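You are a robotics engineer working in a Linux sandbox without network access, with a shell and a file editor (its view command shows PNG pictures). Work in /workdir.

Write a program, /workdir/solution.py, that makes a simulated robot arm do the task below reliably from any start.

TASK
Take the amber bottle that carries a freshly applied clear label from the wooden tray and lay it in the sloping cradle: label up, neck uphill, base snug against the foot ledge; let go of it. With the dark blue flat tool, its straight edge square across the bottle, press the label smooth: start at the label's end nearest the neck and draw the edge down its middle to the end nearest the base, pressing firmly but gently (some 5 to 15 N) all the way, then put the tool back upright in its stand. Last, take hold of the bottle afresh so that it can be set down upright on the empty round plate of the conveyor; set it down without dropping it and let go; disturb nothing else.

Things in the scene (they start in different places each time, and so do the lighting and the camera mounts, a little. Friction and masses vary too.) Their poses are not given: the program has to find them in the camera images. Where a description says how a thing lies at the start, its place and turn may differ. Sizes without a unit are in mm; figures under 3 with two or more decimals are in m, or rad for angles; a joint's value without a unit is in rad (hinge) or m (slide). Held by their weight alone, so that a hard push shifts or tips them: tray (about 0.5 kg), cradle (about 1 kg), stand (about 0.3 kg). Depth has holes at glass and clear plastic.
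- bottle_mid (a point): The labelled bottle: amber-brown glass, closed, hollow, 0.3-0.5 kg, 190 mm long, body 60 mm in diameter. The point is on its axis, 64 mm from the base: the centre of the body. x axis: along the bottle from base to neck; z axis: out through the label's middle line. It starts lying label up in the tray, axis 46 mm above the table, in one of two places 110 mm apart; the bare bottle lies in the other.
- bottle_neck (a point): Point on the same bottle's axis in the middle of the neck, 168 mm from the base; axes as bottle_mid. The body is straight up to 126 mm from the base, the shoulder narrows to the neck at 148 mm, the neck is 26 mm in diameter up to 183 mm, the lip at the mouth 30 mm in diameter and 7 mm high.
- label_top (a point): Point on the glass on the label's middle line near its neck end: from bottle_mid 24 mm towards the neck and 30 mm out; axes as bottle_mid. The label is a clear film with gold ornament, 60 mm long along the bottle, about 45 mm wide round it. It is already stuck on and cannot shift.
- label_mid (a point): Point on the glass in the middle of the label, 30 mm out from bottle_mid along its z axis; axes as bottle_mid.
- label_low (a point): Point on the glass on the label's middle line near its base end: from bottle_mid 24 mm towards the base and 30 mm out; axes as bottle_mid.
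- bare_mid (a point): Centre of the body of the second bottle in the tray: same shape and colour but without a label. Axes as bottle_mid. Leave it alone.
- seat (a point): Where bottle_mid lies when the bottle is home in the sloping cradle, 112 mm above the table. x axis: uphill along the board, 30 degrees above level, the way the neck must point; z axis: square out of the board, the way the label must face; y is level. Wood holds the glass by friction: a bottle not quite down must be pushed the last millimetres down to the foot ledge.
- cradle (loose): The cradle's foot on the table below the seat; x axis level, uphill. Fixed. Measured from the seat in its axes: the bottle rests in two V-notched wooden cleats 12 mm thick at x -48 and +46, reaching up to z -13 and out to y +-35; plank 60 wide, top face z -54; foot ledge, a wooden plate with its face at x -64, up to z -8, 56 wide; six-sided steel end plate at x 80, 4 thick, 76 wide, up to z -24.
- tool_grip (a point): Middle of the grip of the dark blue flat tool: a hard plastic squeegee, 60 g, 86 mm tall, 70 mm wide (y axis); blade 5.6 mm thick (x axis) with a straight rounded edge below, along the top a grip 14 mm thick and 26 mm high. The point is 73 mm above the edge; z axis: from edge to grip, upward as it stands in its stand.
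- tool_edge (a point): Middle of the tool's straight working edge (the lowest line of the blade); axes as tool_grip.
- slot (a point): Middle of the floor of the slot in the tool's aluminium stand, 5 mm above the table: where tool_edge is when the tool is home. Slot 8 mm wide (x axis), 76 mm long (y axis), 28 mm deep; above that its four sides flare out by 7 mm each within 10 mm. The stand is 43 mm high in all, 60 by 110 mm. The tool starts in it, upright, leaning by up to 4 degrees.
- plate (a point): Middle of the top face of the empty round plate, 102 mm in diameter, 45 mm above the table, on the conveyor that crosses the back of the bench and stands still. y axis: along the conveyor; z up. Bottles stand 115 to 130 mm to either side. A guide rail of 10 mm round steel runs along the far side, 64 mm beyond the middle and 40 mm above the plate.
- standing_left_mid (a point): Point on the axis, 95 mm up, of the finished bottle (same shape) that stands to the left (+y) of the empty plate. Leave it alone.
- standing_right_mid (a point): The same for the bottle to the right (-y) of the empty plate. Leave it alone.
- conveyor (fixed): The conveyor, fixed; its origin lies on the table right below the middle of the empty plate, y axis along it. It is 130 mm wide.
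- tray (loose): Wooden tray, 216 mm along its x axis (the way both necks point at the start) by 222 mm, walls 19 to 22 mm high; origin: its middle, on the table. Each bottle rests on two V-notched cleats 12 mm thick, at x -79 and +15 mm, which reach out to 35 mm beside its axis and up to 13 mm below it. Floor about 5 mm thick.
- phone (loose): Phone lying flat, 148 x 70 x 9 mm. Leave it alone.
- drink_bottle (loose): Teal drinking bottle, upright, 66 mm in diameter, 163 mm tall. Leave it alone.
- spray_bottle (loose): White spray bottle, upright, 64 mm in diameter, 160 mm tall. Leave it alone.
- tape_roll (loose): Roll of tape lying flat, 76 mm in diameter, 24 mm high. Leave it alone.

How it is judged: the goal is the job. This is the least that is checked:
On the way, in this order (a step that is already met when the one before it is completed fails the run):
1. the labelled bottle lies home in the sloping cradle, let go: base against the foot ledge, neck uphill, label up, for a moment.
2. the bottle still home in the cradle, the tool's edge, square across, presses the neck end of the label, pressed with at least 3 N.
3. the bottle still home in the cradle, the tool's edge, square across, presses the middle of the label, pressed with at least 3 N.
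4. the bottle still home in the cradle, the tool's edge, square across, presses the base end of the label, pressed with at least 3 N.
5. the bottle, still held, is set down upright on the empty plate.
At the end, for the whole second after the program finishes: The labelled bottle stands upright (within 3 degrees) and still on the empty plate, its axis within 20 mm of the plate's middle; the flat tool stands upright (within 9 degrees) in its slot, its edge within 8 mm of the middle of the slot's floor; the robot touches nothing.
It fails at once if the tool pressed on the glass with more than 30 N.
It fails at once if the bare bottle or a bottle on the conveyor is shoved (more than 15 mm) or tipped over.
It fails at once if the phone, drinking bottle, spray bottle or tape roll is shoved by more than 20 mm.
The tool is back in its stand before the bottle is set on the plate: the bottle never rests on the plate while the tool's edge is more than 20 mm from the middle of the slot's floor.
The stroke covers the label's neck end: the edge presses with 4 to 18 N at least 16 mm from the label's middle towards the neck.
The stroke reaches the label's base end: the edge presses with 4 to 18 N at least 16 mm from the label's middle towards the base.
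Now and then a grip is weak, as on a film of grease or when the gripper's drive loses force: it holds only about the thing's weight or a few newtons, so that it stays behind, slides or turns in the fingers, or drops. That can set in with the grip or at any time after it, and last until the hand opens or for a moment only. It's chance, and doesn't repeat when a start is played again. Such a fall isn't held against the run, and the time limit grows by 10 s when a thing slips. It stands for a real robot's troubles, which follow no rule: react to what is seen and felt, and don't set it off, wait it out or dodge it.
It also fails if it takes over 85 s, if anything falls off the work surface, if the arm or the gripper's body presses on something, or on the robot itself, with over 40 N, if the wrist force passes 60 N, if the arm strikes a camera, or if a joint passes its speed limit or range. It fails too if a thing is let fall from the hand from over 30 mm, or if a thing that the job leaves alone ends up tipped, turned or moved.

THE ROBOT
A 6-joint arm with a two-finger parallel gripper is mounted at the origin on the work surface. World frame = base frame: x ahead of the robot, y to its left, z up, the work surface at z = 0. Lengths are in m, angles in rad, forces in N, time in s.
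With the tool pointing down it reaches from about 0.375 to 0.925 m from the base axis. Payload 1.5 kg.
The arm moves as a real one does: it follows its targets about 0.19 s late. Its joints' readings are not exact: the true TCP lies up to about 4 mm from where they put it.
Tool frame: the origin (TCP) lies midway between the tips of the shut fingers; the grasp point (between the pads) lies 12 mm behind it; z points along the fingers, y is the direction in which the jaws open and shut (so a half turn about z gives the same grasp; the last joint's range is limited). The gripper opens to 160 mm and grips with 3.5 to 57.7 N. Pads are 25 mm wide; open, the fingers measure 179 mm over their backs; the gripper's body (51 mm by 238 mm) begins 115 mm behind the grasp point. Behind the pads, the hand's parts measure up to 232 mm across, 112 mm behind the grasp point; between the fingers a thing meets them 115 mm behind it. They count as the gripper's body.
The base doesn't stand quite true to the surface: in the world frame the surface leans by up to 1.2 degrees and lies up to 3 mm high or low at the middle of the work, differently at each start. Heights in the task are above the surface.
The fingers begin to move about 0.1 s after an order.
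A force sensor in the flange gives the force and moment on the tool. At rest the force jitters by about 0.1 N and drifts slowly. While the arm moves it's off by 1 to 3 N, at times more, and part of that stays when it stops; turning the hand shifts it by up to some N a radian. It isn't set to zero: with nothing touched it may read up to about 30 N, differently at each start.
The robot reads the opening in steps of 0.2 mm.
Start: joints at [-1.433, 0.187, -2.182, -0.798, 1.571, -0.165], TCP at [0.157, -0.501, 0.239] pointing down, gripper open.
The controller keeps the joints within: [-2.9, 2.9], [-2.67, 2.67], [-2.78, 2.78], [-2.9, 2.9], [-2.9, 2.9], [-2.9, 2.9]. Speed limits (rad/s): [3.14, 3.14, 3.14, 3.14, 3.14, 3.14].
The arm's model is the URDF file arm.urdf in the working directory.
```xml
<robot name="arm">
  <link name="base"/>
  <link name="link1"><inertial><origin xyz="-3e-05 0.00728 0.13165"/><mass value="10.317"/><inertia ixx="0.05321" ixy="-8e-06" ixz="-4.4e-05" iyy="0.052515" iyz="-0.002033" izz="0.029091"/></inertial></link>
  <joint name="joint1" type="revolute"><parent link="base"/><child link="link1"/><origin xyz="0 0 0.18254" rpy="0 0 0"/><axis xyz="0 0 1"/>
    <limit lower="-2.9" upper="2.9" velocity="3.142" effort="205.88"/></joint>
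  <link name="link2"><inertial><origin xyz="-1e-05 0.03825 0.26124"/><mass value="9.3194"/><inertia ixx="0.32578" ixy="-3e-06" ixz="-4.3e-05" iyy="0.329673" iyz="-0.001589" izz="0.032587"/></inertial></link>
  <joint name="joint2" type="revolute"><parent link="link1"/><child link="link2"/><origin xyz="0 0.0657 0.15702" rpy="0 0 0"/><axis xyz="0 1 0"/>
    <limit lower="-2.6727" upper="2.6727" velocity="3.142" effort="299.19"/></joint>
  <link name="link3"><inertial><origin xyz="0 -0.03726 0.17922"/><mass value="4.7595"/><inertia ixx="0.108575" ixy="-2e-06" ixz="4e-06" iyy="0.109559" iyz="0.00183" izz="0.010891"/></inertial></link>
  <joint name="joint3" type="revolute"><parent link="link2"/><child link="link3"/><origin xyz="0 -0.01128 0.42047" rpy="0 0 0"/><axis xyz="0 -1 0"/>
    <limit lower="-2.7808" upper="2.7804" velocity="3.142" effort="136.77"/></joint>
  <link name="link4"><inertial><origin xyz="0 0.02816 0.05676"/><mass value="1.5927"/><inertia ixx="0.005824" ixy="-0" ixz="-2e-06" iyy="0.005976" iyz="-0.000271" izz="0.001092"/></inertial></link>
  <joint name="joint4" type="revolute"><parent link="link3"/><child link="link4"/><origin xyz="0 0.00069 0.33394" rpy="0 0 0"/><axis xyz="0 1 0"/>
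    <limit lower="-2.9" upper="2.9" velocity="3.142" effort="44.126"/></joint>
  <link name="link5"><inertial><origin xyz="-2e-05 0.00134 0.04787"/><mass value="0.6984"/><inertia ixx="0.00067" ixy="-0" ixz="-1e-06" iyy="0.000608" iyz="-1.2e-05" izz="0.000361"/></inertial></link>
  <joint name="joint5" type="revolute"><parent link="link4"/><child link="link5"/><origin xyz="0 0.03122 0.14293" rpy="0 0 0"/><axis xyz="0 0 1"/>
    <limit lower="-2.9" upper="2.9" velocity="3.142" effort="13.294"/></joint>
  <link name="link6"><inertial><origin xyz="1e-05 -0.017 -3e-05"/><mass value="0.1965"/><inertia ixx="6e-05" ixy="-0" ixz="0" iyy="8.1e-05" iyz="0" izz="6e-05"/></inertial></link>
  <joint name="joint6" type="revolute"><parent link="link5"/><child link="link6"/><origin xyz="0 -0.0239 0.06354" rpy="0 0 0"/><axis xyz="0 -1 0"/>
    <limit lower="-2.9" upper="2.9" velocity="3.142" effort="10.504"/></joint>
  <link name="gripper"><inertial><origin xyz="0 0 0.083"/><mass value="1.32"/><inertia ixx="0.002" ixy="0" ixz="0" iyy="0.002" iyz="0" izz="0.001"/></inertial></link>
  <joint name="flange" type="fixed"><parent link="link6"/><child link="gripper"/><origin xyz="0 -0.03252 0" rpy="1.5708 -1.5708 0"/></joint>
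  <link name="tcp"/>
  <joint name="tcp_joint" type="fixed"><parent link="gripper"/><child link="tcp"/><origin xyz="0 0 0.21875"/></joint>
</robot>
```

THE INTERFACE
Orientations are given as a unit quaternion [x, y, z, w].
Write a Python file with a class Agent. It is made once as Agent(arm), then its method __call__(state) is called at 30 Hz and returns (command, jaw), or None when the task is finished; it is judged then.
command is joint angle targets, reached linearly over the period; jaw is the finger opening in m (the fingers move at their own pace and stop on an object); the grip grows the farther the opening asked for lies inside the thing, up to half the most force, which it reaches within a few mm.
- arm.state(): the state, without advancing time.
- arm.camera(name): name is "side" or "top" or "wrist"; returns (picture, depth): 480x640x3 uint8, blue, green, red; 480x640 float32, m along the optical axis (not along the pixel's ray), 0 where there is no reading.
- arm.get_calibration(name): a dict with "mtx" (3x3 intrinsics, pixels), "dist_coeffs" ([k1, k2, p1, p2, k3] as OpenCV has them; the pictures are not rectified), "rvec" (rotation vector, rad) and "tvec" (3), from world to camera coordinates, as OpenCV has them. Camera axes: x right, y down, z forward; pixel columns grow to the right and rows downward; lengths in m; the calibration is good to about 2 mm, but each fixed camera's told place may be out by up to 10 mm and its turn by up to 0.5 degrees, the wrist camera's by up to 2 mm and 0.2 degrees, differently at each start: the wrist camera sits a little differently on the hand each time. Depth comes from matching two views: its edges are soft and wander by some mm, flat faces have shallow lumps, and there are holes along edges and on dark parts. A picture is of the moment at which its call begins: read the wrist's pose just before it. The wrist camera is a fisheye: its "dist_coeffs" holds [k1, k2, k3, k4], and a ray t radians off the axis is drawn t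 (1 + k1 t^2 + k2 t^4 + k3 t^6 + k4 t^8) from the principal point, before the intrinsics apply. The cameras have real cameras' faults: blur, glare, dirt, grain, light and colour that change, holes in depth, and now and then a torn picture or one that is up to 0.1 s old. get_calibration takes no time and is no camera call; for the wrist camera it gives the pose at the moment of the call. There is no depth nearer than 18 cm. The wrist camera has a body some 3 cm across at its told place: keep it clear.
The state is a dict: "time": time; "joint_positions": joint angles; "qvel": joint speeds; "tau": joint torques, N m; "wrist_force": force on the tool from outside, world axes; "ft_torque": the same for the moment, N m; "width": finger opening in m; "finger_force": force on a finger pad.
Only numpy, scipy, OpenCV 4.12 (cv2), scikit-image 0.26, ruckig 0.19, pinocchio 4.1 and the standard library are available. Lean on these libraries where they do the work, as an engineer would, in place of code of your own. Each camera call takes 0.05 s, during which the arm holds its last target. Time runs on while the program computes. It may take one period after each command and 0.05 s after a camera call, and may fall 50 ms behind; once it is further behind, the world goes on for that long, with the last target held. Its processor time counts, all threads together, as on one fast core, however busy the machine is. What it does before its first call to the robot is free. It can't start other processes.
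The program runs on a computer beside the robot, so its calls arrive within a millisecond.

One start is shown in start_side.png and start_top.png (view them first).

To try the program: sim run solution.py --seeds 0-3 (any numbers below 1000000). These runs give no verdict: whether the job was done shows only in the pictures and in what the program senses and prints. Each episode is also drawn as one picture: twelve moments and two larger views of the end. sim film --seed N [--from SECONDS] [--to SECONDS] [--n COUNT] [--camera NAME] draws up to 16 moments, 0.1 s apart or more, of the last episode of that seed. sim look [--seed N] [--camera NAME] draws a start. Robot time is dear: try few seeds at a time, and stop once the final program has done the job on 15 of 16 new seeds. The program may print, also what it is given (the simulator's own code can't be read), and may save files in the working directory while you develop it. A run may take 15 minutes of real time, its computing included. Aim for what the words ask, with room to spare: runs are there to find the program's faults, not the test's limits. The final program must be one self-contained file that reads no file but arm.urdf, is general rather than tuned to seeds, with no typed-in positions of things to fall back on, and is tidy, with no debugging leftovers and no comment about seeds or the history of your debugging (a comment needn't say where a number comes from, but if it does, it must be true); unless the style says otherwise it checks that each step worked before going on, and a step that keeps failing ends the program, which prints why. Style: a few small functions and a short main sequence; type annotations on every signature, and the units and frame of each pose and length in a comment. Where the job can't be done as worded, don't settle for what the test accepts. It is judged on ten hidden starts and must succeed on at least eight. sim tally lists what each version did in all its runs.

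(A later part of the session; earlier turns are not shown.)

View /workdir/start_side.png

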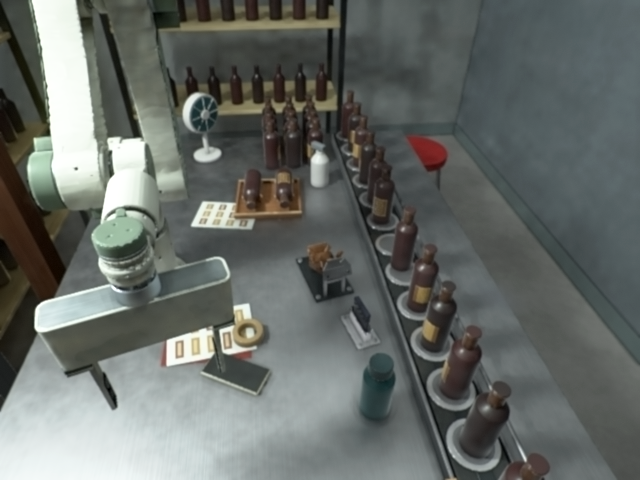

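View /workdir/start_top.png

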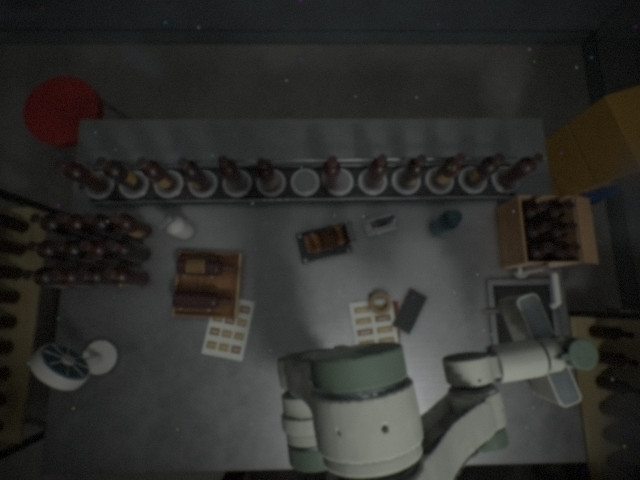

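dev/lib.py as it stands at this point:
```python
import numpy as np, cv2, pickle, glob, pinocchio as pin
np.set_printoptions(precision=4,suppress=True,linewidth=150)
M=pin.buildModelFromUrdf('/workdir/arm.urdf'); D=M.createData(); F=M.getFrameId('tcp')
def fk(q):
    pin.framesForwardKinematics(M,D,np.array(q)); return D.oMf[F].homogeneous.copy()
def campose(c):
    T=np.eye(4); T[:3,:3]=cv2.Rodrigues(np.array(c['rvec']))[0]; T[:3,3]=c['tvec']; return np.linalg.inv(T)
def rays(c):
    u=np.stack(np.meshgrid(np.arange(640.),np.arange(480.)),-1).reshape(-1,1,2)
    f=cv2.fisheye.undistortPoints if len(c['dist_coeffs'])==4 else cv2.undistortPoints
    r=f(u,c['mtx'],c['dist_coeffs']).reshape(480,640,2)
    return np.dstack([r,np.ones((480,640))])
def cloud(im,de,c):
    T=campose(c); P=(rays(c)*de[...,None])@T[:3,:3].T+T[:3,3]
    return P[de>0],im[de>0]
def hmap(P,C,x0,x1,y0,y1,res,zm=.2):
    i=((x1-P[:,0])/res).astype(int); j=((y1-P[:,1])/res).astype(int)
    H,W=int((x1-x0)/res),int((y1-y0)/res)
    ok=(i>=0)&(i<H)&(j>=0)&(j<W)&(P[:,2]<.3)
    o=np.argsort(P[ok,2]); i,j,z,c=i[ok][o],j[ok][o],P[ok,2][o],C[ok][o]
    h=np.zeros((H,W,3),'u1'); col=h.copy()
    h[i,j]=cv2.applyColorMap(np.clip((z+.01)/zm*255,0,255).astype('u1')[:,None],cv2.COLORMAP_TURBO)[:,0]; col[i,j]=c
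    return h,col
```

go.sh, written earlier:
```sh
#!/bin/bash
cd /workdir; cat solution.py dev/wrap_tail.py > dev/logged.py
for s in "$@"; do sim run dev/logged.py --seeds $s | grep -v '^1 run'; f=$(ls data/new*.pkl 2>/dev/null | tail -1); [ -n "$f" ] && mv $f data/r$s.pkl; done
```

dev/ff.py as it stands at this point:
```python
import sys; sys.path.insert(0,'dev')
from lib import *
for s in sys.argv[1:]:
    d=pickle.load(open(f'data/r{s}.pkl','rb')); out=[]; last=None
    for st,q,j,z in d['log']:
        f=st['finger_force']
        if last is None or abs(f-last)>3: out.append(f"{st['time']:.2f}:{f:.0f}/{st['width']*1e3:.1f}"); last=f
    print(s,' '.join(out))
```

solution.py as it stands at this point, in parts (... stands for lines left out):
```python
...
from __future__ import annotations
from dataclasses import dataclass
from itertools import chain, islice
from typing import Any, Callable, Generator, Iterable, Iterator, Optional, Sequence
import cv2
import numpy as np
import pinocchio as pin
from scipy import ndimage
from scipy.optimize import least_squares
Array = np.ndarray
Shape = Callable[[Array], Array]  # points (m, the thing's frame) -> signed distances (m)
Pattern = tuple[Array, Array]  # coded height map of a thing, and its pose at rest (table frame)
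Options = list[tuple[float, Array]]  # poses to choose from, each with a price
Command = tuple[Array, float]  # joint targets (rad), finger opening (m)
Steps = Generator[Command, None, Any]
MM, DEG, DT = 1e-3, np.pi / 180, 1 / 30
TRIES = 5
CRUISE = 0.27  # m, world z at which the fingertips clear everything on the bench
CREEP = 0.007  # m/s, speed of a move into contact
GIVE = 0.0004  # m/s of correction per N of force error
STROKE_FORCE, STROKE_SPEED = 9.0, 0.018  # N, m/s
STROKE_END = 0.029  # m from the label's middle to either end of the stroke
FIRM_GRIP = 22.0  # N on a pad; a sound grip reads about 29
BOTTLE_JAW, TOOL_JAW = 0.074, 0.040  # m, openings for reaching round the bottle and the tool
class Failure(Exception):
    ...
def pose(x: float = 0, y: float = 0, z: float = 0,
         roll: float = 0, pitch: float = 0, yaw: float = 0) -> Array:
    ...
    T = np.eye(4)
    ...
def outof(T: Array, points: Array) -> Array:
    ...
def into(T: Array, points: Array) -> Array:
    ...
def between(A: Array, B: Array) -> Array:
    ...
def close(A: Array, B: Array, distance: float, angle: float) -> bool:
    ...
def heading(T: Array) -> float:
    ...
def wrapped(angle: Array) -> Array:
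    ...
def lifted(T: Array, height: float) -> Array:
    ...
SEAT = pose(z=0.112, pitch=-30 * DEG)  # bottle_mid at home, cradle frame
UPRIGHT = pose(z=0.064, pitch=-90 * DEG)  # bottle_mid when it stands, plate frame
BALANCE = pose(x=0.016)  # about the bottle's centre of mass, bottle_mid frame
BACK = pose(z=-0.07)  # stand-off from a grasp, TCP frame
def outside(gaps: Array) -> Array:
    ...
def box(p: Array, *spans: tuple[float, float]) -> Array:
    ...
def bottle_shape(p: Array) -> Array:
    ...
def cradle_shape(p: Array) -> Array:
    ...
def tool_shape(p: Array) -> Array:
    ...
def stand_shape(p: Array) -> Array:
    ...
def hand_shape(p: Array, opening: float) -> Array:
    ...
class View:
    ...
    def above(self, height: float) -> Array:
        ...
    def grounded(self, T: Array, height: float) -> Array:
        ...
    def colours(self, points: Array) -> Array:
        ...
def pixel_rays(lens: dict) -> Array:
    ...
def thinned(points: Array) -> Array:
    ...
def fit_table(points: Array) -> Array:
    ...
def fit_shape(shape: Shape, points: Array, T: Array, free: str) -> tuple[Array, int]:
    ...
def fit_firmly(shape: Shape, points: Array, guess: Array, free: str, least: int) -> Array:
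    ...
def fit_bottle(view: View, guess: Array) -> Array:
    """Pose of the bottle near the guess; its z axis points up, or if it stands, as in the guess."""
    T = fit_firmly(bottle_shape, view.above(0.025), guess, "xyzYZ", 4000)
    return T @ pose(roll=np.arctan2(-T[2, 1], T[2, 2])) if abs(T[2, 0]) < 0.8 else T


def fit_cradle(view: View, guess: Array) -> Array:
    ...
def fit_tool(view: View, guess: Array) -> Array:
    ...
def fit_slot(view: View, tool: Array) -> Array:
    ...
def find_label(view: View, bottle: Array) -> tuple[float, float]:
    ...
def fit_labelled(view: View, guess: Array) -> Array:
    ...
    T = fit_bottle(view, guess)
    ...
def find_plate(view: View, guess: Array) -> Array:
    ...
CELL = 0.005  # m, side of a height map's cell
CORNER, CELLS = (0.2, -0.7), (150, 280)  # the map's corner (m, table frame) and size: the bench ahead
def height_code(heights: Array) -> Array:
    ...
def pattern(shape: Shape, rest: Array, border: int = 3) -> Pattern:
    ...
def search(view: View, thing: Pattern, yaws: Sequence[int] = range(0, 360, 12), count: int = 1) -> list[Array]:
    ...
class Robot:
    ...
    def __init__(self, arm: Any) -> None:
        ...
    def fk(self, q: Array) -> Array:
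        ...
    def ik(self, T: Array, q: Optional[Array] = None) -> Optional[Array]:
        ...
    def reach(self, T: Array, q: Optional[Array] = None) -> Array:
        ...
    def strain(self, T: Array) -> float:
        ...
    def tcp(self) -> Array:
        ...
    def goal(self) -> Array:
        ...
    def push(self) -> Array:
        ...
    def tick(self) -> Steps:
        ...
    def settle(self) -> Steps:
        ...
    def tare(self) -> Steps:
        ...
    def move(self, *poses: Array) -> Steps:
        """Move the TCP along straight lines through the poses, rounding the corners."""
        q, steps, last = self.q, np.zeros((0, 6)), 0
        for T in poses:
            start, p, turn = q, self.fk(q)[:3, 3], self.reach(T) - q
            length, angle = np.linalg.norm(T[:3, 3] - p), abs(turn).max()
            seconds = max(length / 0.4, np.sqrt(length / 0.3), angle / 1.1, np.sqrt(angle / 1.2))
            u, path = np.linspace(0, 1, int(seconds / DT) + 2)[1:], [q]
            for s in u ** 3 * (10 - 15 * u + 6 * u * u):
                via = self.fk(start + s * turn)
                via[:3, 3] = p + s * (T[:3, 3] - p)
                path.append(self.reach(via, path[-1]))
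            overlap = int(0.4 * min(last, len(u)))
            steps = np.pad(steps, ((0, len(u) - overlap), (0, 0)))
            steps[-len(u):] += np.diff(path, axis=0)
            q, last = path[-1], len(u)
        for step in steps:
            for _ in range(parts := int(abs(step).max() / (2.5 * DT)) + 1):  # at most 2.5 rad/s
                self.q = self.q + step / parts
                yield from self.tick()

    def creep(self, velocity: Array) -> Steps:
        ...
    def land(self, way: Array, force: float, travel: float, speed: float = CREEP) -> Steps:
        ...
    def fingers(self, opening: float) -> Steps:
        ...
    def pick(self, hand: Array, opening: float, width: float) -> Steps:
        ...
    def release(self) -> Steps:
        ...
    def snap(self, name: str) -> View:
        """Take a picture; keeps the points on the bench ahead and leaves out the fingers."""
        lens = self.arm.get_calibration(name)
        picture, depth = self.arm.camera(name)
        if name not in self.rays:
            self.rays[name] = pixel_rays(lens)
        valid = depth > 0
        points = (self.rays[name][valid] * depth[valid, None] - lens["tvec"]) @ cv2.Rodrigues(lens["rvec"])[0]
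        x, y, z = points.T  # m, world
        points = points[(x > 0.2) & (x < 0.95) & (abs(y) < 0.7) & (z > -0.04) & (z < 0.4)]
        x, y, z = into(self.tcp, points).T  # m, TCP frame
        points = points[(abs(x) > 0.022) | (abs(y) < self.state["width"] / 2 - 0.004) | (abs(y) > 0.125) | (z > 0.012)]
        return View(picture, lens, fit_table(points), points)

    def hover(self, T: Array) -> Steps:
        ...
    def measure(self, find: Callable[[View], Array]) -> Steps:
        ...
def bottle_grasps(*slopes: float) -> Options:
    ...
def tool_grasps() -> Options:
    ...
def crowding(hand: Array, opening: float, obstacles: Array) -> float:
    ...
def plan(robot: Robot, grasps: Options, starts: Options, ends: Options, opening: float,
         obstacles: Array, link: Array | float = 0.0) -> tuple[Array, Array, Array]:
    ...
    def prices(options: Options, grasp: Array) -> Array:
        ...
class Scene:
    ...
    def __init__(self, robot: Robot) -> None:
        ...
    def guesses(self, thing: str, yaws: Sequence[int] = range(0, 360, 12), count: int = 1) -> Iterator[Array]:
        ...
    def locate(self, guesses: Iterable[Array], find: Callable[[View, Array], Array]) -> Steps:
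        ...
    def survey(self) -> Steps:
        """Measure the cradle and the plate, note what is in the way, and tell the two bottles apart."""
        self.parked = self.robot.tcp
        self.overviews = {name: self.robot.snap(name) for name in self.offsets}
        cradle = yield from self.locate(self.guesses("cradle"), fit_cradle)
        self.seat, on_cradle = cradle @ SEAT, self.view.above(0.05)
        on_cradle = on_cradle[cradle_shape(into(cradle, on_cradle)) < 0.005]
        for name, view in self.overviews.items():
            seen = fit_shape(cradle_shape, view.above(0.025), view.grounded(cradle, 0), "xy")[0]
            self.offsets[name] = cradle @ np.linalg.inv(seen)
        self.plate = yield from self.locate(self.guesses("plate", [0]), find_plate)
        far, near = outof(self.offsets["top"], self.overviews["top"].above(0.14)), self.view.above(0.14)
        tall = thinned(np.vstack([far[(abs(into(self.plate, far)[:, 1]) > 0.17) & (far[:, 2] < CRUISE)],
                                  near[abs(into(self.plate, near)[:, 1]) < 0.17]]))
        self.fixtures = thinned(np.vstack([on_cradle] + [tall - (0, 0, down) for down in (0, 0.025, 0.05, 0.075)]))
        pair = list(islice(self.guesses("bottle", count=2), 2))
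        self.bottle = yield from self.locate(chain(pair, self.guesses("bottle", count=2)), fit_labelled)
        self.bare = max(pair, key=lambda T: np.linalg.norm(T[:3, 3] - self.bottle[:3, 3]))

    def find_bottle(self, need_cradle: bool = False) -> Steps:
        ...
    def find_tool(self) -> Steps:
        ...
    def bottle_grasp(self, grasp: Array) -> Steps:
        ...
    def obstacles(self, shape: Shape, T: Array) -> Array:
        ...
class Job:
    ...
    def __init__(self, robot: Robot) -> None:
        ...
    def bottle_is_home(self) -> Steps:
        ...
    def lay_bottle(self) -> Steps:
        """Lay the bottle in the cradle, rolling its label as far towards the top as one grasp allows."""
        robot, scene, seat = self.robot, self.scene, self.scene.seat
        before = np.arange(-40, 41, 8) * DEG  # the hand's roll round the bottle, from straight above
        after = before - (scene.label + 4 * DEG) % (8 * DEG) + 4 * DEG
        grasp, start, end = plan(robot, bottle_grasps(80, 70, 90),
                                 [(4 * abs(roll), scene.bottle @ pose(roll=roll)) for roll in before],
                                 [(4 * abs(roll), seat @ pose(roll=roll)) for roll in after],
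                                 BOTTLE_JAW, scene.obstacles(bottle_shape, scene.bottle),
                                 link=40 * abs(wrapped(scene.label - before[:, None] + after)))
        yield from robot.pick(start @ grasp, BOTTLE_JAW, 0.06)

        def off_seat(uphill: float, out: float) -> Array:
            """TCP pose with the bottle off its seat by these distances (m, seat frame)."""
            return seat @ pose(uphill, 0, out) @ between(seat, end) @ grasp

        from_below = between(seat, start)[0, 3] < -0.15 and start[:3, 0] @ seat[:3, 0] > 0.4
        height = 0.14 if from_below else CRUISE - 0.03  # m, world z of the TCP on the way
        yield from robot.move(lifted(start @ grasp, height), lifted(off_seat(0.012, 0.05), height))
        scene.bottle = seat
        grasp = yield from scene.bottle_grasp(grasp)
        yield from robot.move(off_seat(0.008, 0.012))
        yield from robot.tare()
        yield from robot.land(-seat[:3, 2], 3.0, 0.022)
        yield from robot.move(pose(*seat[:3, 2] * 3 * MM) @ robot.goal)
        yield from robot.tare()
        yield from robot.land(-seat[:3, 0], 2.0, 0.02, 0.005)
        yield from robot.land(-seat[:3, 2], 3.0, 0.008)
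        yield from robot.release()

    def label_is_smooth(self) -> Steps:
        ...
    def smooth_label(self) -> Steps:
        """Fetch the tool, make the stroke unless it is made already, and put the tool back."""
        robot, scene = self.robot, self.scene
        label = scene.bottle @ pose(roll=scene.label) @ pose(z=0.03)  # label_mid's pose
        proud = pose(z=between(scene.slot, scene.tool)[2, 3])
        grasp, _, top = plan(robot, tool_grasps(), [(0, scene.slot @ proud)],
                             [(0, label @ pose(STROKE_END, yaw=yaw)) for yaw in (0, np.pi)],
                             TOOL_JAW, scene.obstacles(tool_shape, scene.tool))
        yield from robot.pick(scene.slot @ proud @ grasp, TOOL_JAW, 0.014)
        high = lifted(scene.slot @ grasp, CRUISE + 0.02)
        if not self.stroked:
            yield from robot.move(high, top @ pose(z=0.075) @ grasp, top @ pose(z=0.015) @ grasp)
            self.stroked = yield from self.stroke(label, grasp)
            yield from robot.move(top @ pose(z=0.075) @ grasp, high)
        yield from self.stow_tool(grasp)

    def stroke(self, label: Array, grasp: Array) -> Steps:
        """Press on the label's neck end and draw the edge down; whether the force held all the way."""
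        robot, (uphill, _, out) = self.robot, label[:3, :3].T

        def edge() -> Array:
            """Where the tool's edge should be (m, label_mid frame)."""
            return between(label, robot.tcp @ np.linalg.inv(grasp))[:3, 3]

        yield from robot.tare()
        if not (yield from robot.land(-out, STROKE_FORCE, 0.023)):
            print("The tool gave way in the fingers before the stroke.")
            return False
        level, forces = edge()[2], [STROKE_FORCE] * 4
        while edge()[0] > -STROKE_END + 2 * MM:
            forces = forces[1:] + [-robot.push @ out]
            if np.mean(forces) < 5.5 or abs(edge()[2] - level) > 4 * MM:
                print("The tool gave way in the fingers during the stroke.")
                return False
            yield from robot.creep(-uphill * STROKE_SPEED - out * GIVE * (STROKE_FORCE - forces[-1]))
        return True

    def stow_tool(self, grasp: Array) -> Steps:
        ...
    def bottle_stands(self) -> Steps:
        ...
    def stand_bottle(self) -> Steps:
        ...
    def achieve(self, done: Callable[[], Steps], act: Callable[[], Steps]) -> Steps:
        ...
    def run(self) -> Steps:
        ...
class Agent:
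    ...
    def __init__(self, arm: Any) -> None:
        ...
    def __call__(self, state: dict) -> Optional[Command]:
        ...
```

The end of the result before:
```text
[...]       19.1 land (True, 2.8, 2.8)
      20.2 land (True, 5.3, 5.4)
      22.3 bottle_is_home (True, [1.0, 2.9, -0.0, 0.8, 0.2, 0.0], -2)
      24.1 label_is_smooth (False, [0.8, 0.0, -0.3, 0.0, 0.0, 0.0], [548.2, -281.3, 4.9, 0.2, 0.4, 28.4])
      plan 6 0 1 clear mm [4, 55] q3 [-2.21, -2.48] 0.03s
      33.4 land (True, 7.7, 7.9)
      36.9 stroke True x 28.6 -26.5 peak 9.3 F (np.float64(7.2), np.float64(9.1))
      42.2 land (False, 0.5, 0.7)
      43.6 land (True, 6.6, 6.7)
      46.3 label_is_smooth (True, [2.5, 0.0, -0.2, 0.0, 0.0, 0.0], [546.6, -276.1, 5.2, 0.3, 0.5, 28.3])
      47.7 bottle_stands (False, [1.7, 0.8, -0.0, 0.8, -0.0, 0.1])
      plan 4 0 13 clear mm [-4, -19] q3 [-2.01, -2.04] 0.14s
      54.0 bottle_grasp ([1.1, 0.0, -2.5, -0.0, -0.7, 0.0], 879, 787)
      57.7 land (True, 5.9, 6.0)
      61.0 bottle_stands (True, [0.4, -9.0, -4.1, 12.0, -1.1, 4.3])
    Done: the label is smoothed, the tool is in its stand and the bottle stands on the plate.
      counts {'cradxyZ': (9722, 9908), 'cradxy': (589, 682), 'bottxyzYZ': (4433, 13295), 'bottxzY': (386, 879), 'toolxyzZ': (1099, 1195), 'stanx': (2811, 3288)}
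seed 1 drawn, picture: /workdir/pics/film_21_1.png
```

```bash
cd /workdir; cat > dev/t3.py <<'E'
import sys; sys.path[:0]=['dev','.']
from lib import *
import solution as S
from solution import *
class A:
    def __init__(s,x): s.x=x
    def get_calibration(s,n): return s.x[2]
    def camera(s,n): return s.x[:2]
R=Robot(None)
def view(x):
    R.arm=A(x); R.state=x[3]; return R.snap(x[4])
def show(T): return np.r_[T[:3, 3] / MM, pin.rpy.matrixToRpy(T[:3, :3]) / DEG].round(1).tolist()
def load(s): return pickle.load(open(f'data/r{s}.pkl','rb'))
if __name__=='__main__':
  rows=[]
  for s,pl in ((15,pose(.6885,.0506,.048)),(1,pose(.6848,.0752,.043))):
    d=load(s); print([(i,x[4][0],round(x[3]['time'],1)) for i,x in enumerate(d['shots'])])
    x=d['shots'][5]; v=view(x); Q=into(pl,v.above(.1))
    im=np.zeros((480,640,3),'u1'); im[np.clip(400-(Q[:,2]*1500).astype(int),0,479),np.clip(320-(Q[:,1]*1500).astype(int),0,639)]=255
    im2=np.zeros((480,640,3),'u1'); im2[np.clip(240-(Q[:,0]*1500).astype(int),0,479),np.clip(320-(Q[:,1]*1500).astype(int),0,639)]=255; cv2.circle(im2,(320,240),45,(0,0,255))
    rows.append(np.hstack([x[0],im,im2]))
    x=d['shots'][-1]; v=view(x)
    for free in ('xyzYZ','xyz','yz'):
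        T,n=fit_shape(bottle_shape,v.above(.025),pl@UPRIGHT,free); print(free,n,show(between(pl@UPRIGHT,T)))
    de=x[1]; rows.append(np.hstack([x[0],cv2.applyColorMap(np.clip((de-.15)/.4*255,0,255).astype('u1'),cv2.COLORMAP_TURBO)*(de>0)[...,None].astype('u1'),d['shots'][-4][0]]))
  cv2.imwrite('dev/m.png',np.vstack(rows))
E
python3 dev/t3.py
```

View /workdir/dev/m.png

```text
[(0, 't', 0.0), (1, 's', 0.1), (2, 'w', 2.2), (3, 'w', 2.3), (4, 'w', 4.0), (5, 'w', 4.0), (6, 'w', 6.2), (7, 'w', 6.2), (8, 'w', 6.9), (9, 'w', 7.0), (10, 't', 12.5), (11, 's', 12.6), (12, 'w', 22.0), (13, 'w', 22.1), (14, 'w', 23.7), (15, 'w', 23.8), (16, 'w', 44.8), (17, 'w', 44.9), (18, 'w', 46.3), (19, 'w', 46.4), (20, 't', 51.5), (21, 's', 51.5), (22, 'w', 58.6), (23, 'w', 58.7)]
xyzYZ 4445 [-0.1, -5.0, -6.7, 0.1, -2.6, 3.1]
xyz 4279 [0.1, -1.1, -3.7, 0.0, -0.0, 0.0]
yz 4278 [0.0, -1.1, -3.6, 0.0, -0.0, 0.0]
[(0, 't', 0.0), (1, 's', 0.1), (2, 'w', 2.3), (3, 'w', 2.4), (4, 'w', 3.9), (5, 'w', 4.0), (6, 'w', 5.9), (7, 'w', 6.0), (8, 'w', 6.1), (9, 'w', 6.2), (10, 'w', 7.3), (11, 'w', 7.4), (12, 'w', 7.9), (13, 'w', 8.0), (14, 't', 13.2), (15, 's', 13.3), (16, 'w', 22.2), (17, 'w', 22.3), (18, 'w', 24.0), (19, 'w', 24.1), (20, 'w', 46.3), (21, 'w', 46.3), (22, 'w', 47.6), (23, 'w', 47.7), (24, 't', 54.0), (25, 's', 54.1), (26, 'w', 60.9), (27, 'w', 61.0)]
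xyzYZ 4530 [0.2, -8.8, -5.5, 0.0, -1.0, 3.8]
xyz 4436 [0.3, -4.4, -4.4, 0.0, -0.0, 0.0]
yz 4434 [0.0, -4.6, -4.6, 0.0, -0.0, 0.0]
```

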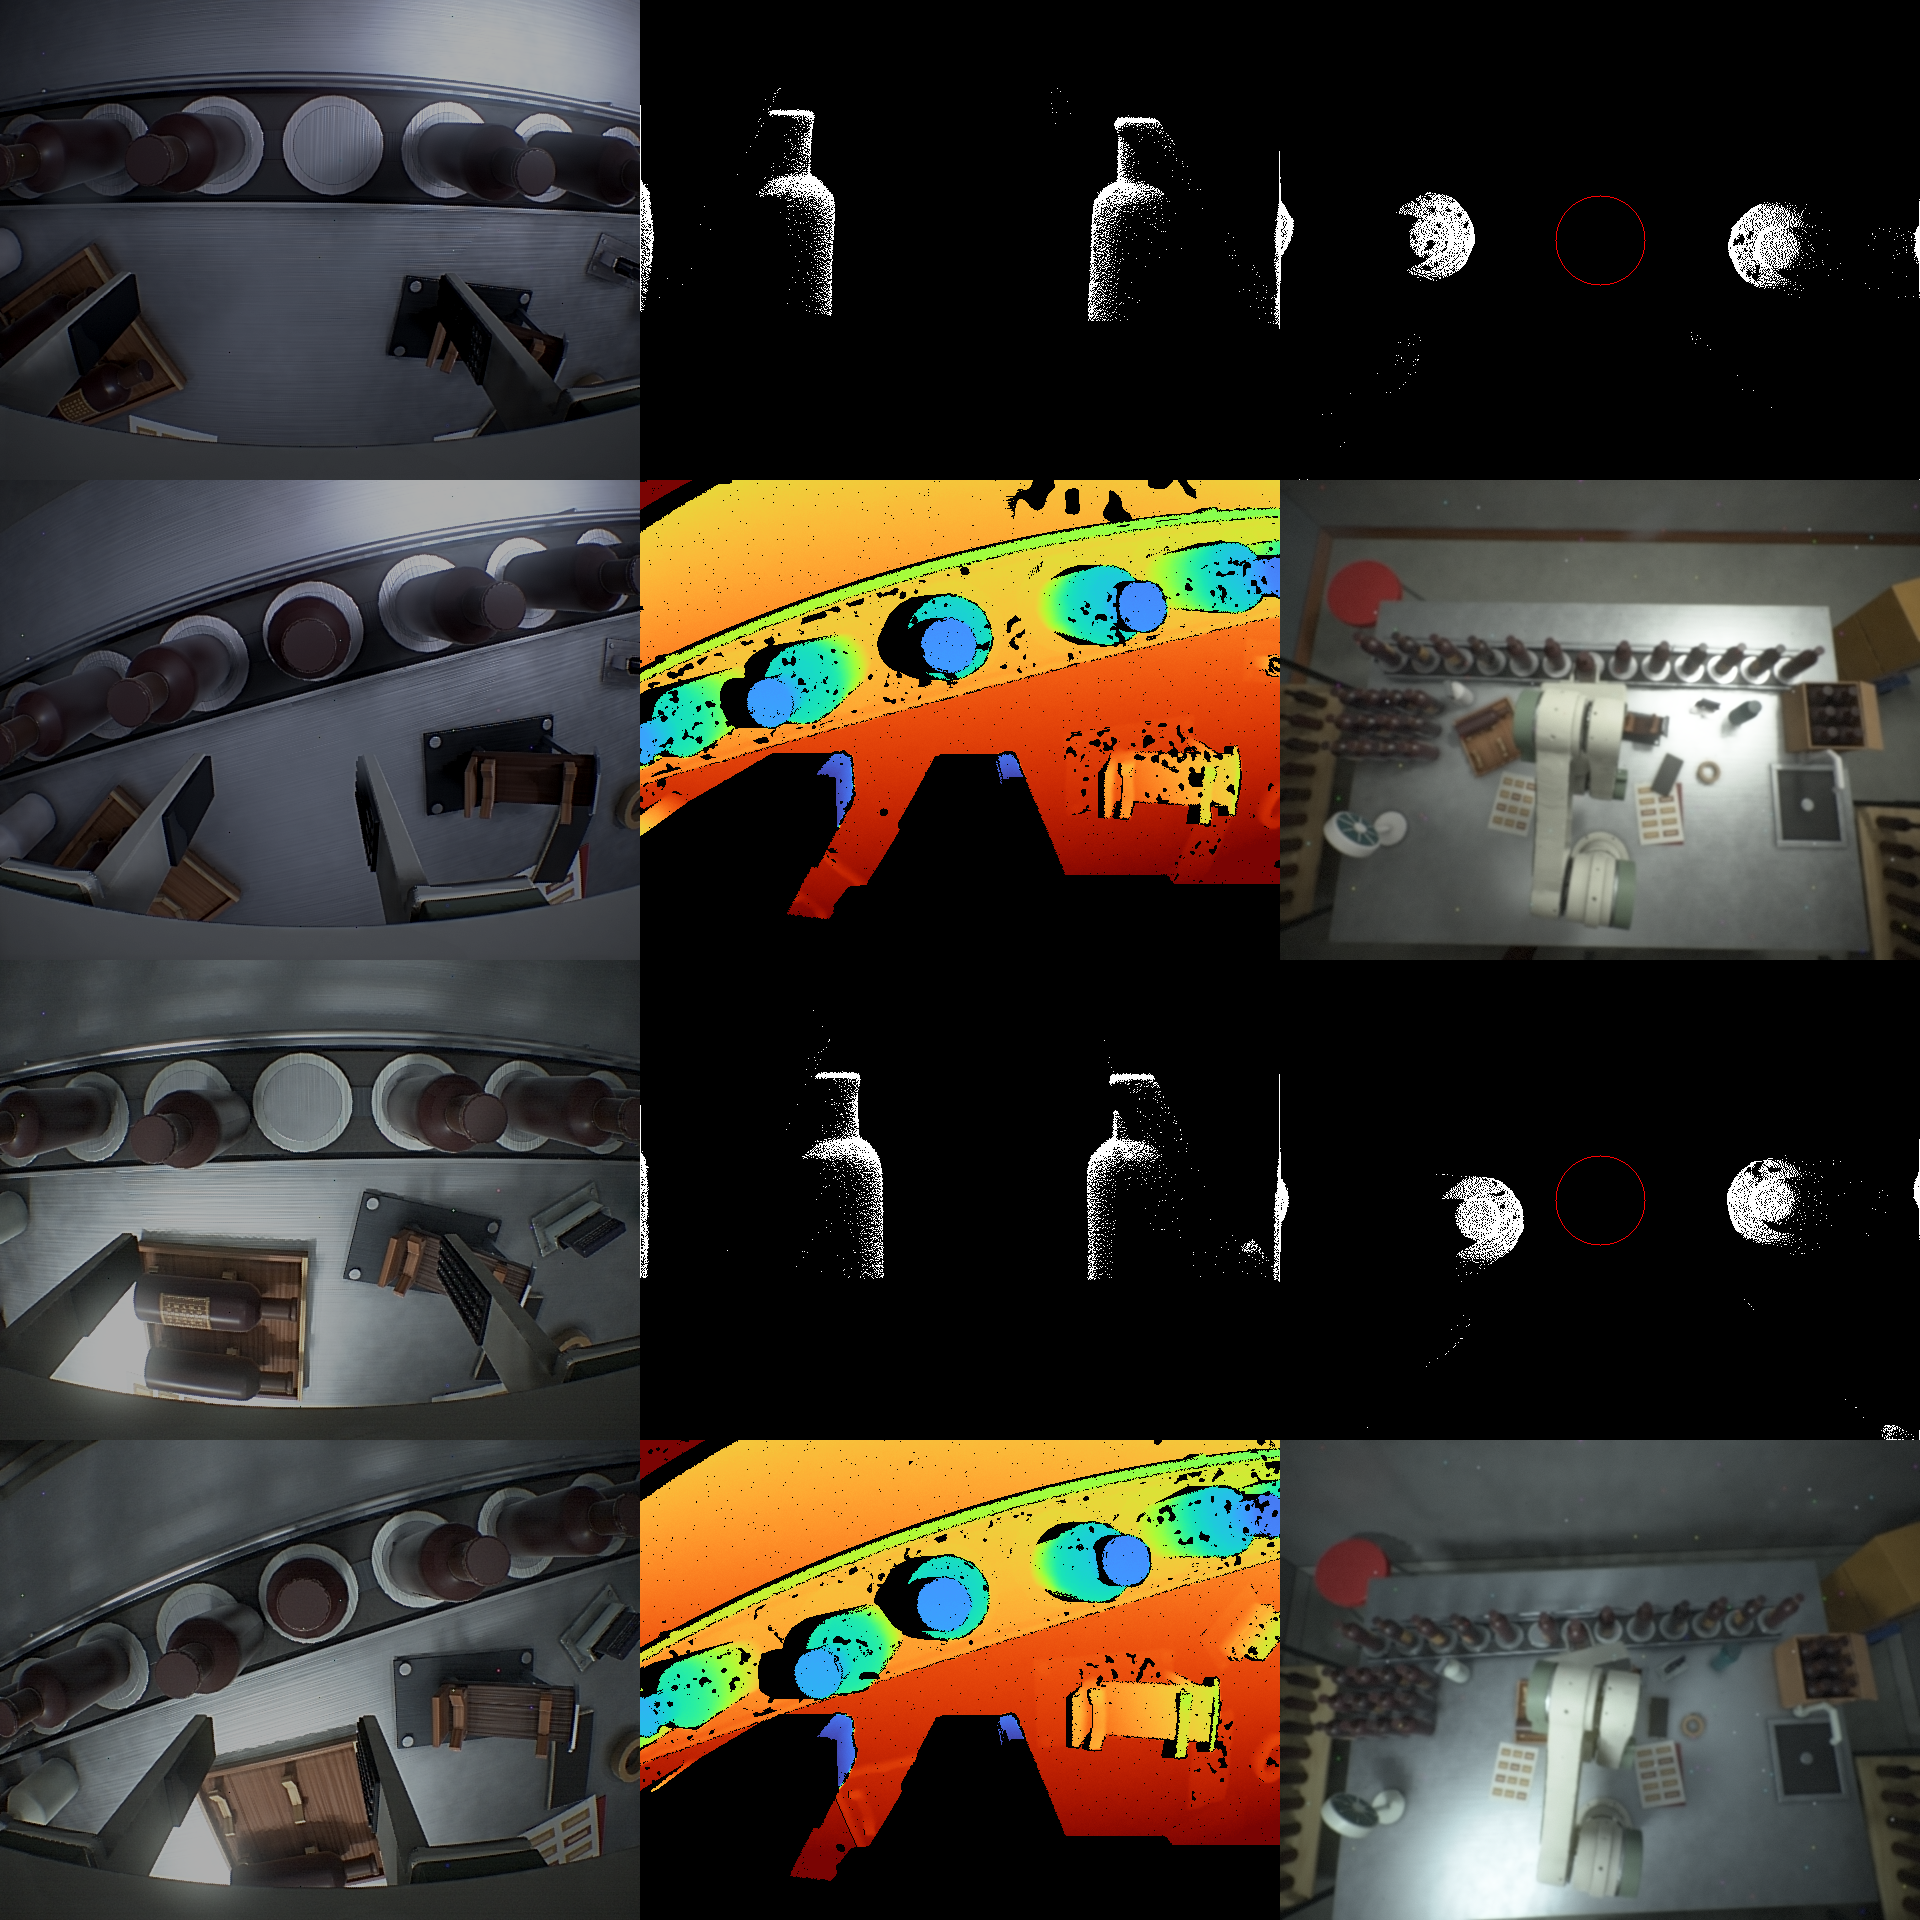

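```bash
cd /workdir; python3 - <<'E'
s=open('solution.py').read()
def rep(a,b):
    global s
    assert s.count(a)==1,a
    s=s.replace(a,b)
rep('''        valid = depth > 0
''','''        jump = cv2.dilate(depth, None) - cv2.erode(np.where(depth > 0, depth, 9), None)
        valid = (depth > 0) & (jump < 0.04 * depth)  # readings across an edge hang in mid-air
''')
rep('''its z axis points up, or if it stands, as in the guess."""
    T = fit_firmly(bottle_shape, view.above(0.025), guess, "xyzYZ", 4000)
    return T @ pose(roll=np.arctan2(-T[2, 1], T[2, 2])) if abs(T[2, 0]) < 0.8 else T
''','''its z axis points up, or if it stands, as in the guess."""
    if guess[2, 0] > 0.9:
        return fit_firmly(bottle_shape, view.above(0.1), guess, "xyz", 2000)
    T = fit_firmly(bottle_shape, view.above(0.025), guess, "xyzYZ", 4500)
    return T @ pose(roll=np.arctan2(-T[2, 1], T[2, 2]))
''')
rep('''            u, path =''','''            seconds *= 0.82 if self.held is None else 1
            u, path =''')
rep("angle / 1.1,","angle / 1.05,")
rep("[:, 1]) > 0.17) &","[:, 1]) > 0.14) &")
rep("robot.move(top @ pose(z=0.075) @ grasp, high)","robot.move(robot.goal @ BACK, high)")
rep("off_seat(0.008, 0.012)","off_seat(0.007, 0.01)")
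rep("while edge()[0] > -STROKE_END + 2 * MM:","while edge()[0] > -STROKE_END + MM:")
open('solution.py','w').write(s)
E
cat > dev/t4.py <<'E'
import sys; sys.path[:0]=['dev','.']
from t3 import *
for s,seat,pl,k in ((15,pose(.4666,-.1196,.1119,*np.radians([.3,-28.9,-98.7])),pose(.6885,.0506,.048),0),(1,pose(.5129,-.0663,.1126,*np.radians([-.7,-30,-101.1])),pose(.6848,.0752,.043),2)):
    d=load(s)['shots']
    v=view(d[3]); c,n=fit_shape(cradle_shape,v.above(.025),v.grounded(seat@np.linalg.inv(SEAT),0),'xyZ'); print('cradle',n,show(between(seat,c@SEAT)))
    print('bottle on empty cradle',fit_shape(bottle_shape,v.above(.025),seat,'xyzYZ')[1])
    v=view(d[5]); print('bottle on empty plate',fit_shape(bottle_shape,v.above(.1),pl@UPRIGHT,'xyz')[1])
    v=view(d[13+2*k]); T,n=fit_shape(bottle_shape,v.above(.025),seat,'xyzYZ'); print('bottle',n,show(between(seat,T)))
    v=view(d[-1]); T,n=fit_shape(bottle_shape,v.above(.1),pl@UPRIGHT,'xyz'); print('stand',n,show(between(pl@UPRIGHT,T)))
E
python3 dev/t4.py; dev/go.sh 1 3 | cut -c1-200
```

```text
cradle 9651 [0.0, -0.0, 0.0, 0.0, -0.0, 0.1]
bottle on empty cradle 4256
bottle on empty plate 0
bottle 12396 [1.4, 2.8, -1.2, 0.0, 0.3, 0.1]
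stand 3869 [0.1, -0.5, -3.6, 0.0, -0.0, 0.0]
cradle 9683 [-0.0, -0.2, 0.0, -0.0, -0.0, 0.0]
bottle on empty cradle 4378
bottle on empty plate 840
bottle 12147 [1.0, 2.9, 0.0, 0.0, 0.2, 0.1]
stand 3983 [0.4, -4.1, -4.2, 0.0, -0.0, 0.0]
seed 1: stopped at 69.10 s: the program stopped with an error, or used up its computing time (69.1 s, 1.53 s of it while the program computed)
  peaks (forces smoothed over 0.04 s; joint_speed as a share of its limit): {'wrist_N': 7.45, 'joint_speed': 0.7}
  printed:
    Traceback (most recent call last):
      File "/workdir/dev/logged.py", line 844, in __call__
        if r is None: s.save()
                      ~~~~~~^^
      File "/workdir/dev/logged.py", line 839, in save
        def save(s): _p.dump({'log':s.log,'shots':s.w.shots},open(s.name,'wb'))
                     ~~~~~~~^^^^^^^^^^^^^^^^^^^^^^^^^^^^^^^^^^^^^^^^^^^^^^^^^^^
    OSError: [Errno 27] File too large
      6.8 survey ([513.0, -66.0, 112.6, -0.7, -30.0, -101.1], [684.2, 75.4, 42.9, 0.2, 0.7, -0.0])
      7.5 bottle_is_home (False, [-257.4, -107.3, 71.8, 5.6, 29.9, 9.9], -1)
      plan 0 5 5 clear mm [11, 12] q3 [-2.45, -2.31] 0.09s
      12.6 bottle_grasp ([-0.4, 0.0, 1.3, 0.0, -0.4, 0.0], 604, 574)
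      16.9 land (True, 2.6, 2.8)
      18.8 land (True, 2.9, 3.0)
      19.6 land (True, 5.8, 6.0)
      21.7 bottle_is_home (False, [3.7, 2.9, -1.9, 0.7, 0.1, -0.1], -1)
      plan 0 5 5 clear mm [29, 32] q3 [-2.3, -2.31] 0.08s
      25.4 bottle_grasp ([-0.9, 0.0, 0.6, -0.0, 0.5, 0.0], 693, 679)
      29.2 land (True, 4.5, 4.6)
      31.0 land (True, 2.3, 2.5)
      31.5 land (True, 3.0, 4.1)
      33.6 bottle_is_home (False, [3.2, 1.8, -1.3, 0.8, 0.2, 0.0], 1)
      plan 0 5 5 clear mm [30, 28] q3 [-2.31, -2.28] 0.08s
      37.3 bottle_grasp ([-1.1, 0.0, 1.2, 0.0, 0.6, 0.0], 698, 686)
      40.9 land (True, 5.0, 5.0)
      42.7 land (True, 2.4, 2.4)
      43.3 land (True, 4.4, 5.4)
      45.4 bottle_is_home (False, [3.0, 2.0, -1.4, 0.7, 0.2, -0.1], -1)
      plan 0 5 5 clear mm [30, 32] q3 [-2.31, -2.31] 0.08s
      49.1 bottle_grasp ([-0.6, 0.0, 0.3, 0.0, 0.2, 0.0], 705, 703)
      52.8 land (True, 5.7, 5.7)
      54.6 land (True, 2.4, 2.4)
      55.1 land (True, 4.0, 4.9)
      57.2 bottle_is_home (False, [3.1, 1.9, -1.5, 0.7, 0.1, -0.0], 0)
      plan 0 5 5 clear mm [30, 30] q3 [-2.31, -2.3] 0.08s
    The bottle has moved in the fingers: allowing for it.
      60.9 bottle_grasp ([-0.1, 0.0, -6.8, 0.0, -0.8, 0.0], 725, 403)
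      64.6 land (True, 3.1, 3.1)
      66.2 land (True, 2.8, 2.9)
      67.1 land (True, 6.6, 6.7)
      69.0 bottle_is_home (False, [4.7, 3.0, -2.7, 0.7, 0.2, -0.1], 9)
    Stopped: lay_bottle keeps failing.
      counts {'cradxyZ': (9903, 9943), 'cradxy': (566, 681), 'bottxyzYZ': (8365, 12218), 'bottxzY': (335, 725)}
    Exception ignored in: <function Agent.__del__ at 0x7f18c1552520>
    Traceback (most recent call last):
      File "/workdir/dev/logged.py", line 840, in __del__
        def __del__(s): s.save()
      File "/workdir/dev/logged.py", line 839, in save
        def save(s): _p.dump({'log':s.log,'shots':s.w.shots},open(s.name,'wb'))
    OSError: [Errno 27] File too large
seed 1 drawn, picture: /workdir/pics/film_22_1.png
seed 3: stopped at 80.18 s: the program stopped with an error, or used up its computing time (80.18 s, 2.02 s of it while the program computed)
  peaks (forces smoothed over 0.04 s; joint_speed as a share of its limit): {'wrist_N': 12.67, 'joint_speed': 0.74}
  printed:
    Traceback (most recent call last):
      File "/workdir/dev/logged.py", line 844, in __call__
        if r is None: s.save()
                      ~~~~~~^^
      File "/workdir/dev/logged.py", line 839, in save
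        def save(s): _p.dump({'log':s.log,'shots':s.w.shots},open(s.name,'wb'))
                     ~~~~~~~^^^^^^^^^^^^^^^^^^^^^^^^^^^^^^^^^^^^^^^^^^^^^^^^^^^
    OSError: [Errno 27] File too large
      6.3 survey ([419.0, 77.6, 111.5, 1.3, -29.0, -106.6], [676.7, -55.3, 49.4, 0.6, -1.4, -0.0])
      6.8 bottle_is_home (False, [-246.1, -156.3, 64.5, 16.8, 24.4, 39.0], 2)
      plan 0 5 5 clear mm [9, 12] q3 [-2.49, -2.48] 0.07s
      11.8 bottle_grasp ([2.3, -0.0, 0.3, 0.0, -0.5, 0.0], 690, 632)
      14.6 land (True, 3.9, 4.1)
      17.2 land (True, 2.7, 2.8)
      18.3 land (True, 9.1, 9.5)
      20.3 bottle_is_home (True, [-0.1, 0.8, 0.1, -1.2, 0.0, 0.2], 1)
      22.5 label_is_smooth (False, [0.3, 0.0, -0.2, 0.0, 0.0, 0.0], [484.0, -374.4, 2.9, -0.5, 1.5, 168.2])
      plan 1 0 0 clear mm [55, 104] q3 [-2.07, -2.23] 0.02s
      32.7 land (False, 1.5, 1.6)
    The tool gave way in the fingers before the stroke.
      32.7 stroke False x 29.1 29.0 peak 2.2 F None
      38.2 land (False, 0.4, 1.2)
      41.8 land (False, 1.4, 1.6)
      44.2 label_is_smooth (False, [6.5, -0.0, -0.5, 0.0, 0.0, 0.0], [484.9, -374.5, 3.1, -0.7, 1.5, 167.7])
      plan 1 0 0 clear mm [20, 104] q3 [-2.06, -2.23] 0.02s
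      52.6 land (True, 7.9, 8.1)
      56.1 stroke True x 29.1 -27.8 peak 12.6 F (np.float64(8.5), np.float64(12.6))
      61.8 land (False, 0.4, 1.2)
      63.2 land (True, 7.8, 8.2)
      66.5 label_is_smooth (True, [-3.3, 0.0, -0.3, 0.0, -0.0, 0.0], [483.6, -375.8, 3.0, -0.7, 1.5, 167.8])
      68.2 bottle_stands (False, [0.5, 0.8, 0.5, -1.3, 0.0, -0.1])
      plan 0 1 9 clear mm [21, 35] q3 [-2.55, -2.12] 0.10s
      73.7 bottle_grasp ([0.3, 0.0, -3.9, 0.0, -1.0, 0.0], 1056, 924)
      77.3 land (True, 6.0, 6.1)
      80.1 bottle_stands (True, [0.1, 0.7, -4.7, 0.0, -0.0, 0.0])
    Done: the label is smoothed, the tool is in its stand and the bottle stands on the plate.
      counts {'cradxyZ': (10007, 10023), 'cradxy': (530, 606), 'bottxyzYZ': (9092, 13026), 'bottxzY': (689, 1056), 'toolxyzZ': (933, 1154), 'stanx': (2589, 2925), 'bottxyz': (4143, 4227)}
    Exception ignored in: <function Agent.__del__ at 0x7fb494352520>
    Traceback (most recent call last):
      File "/workdir/dev/logged.py", line 840, in __del__
        def __del__(s): s.save()
      File "/workdir/dev/logged.py", line 839, in save
        def save(s): _p.dump({'log':s.log,'shots':s.w.shots},open(s.name,'wb'))
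    OSError: [Errno 27] File too large
seed 3 drawn, picture: /workdir/pics/film_23_3.png
```

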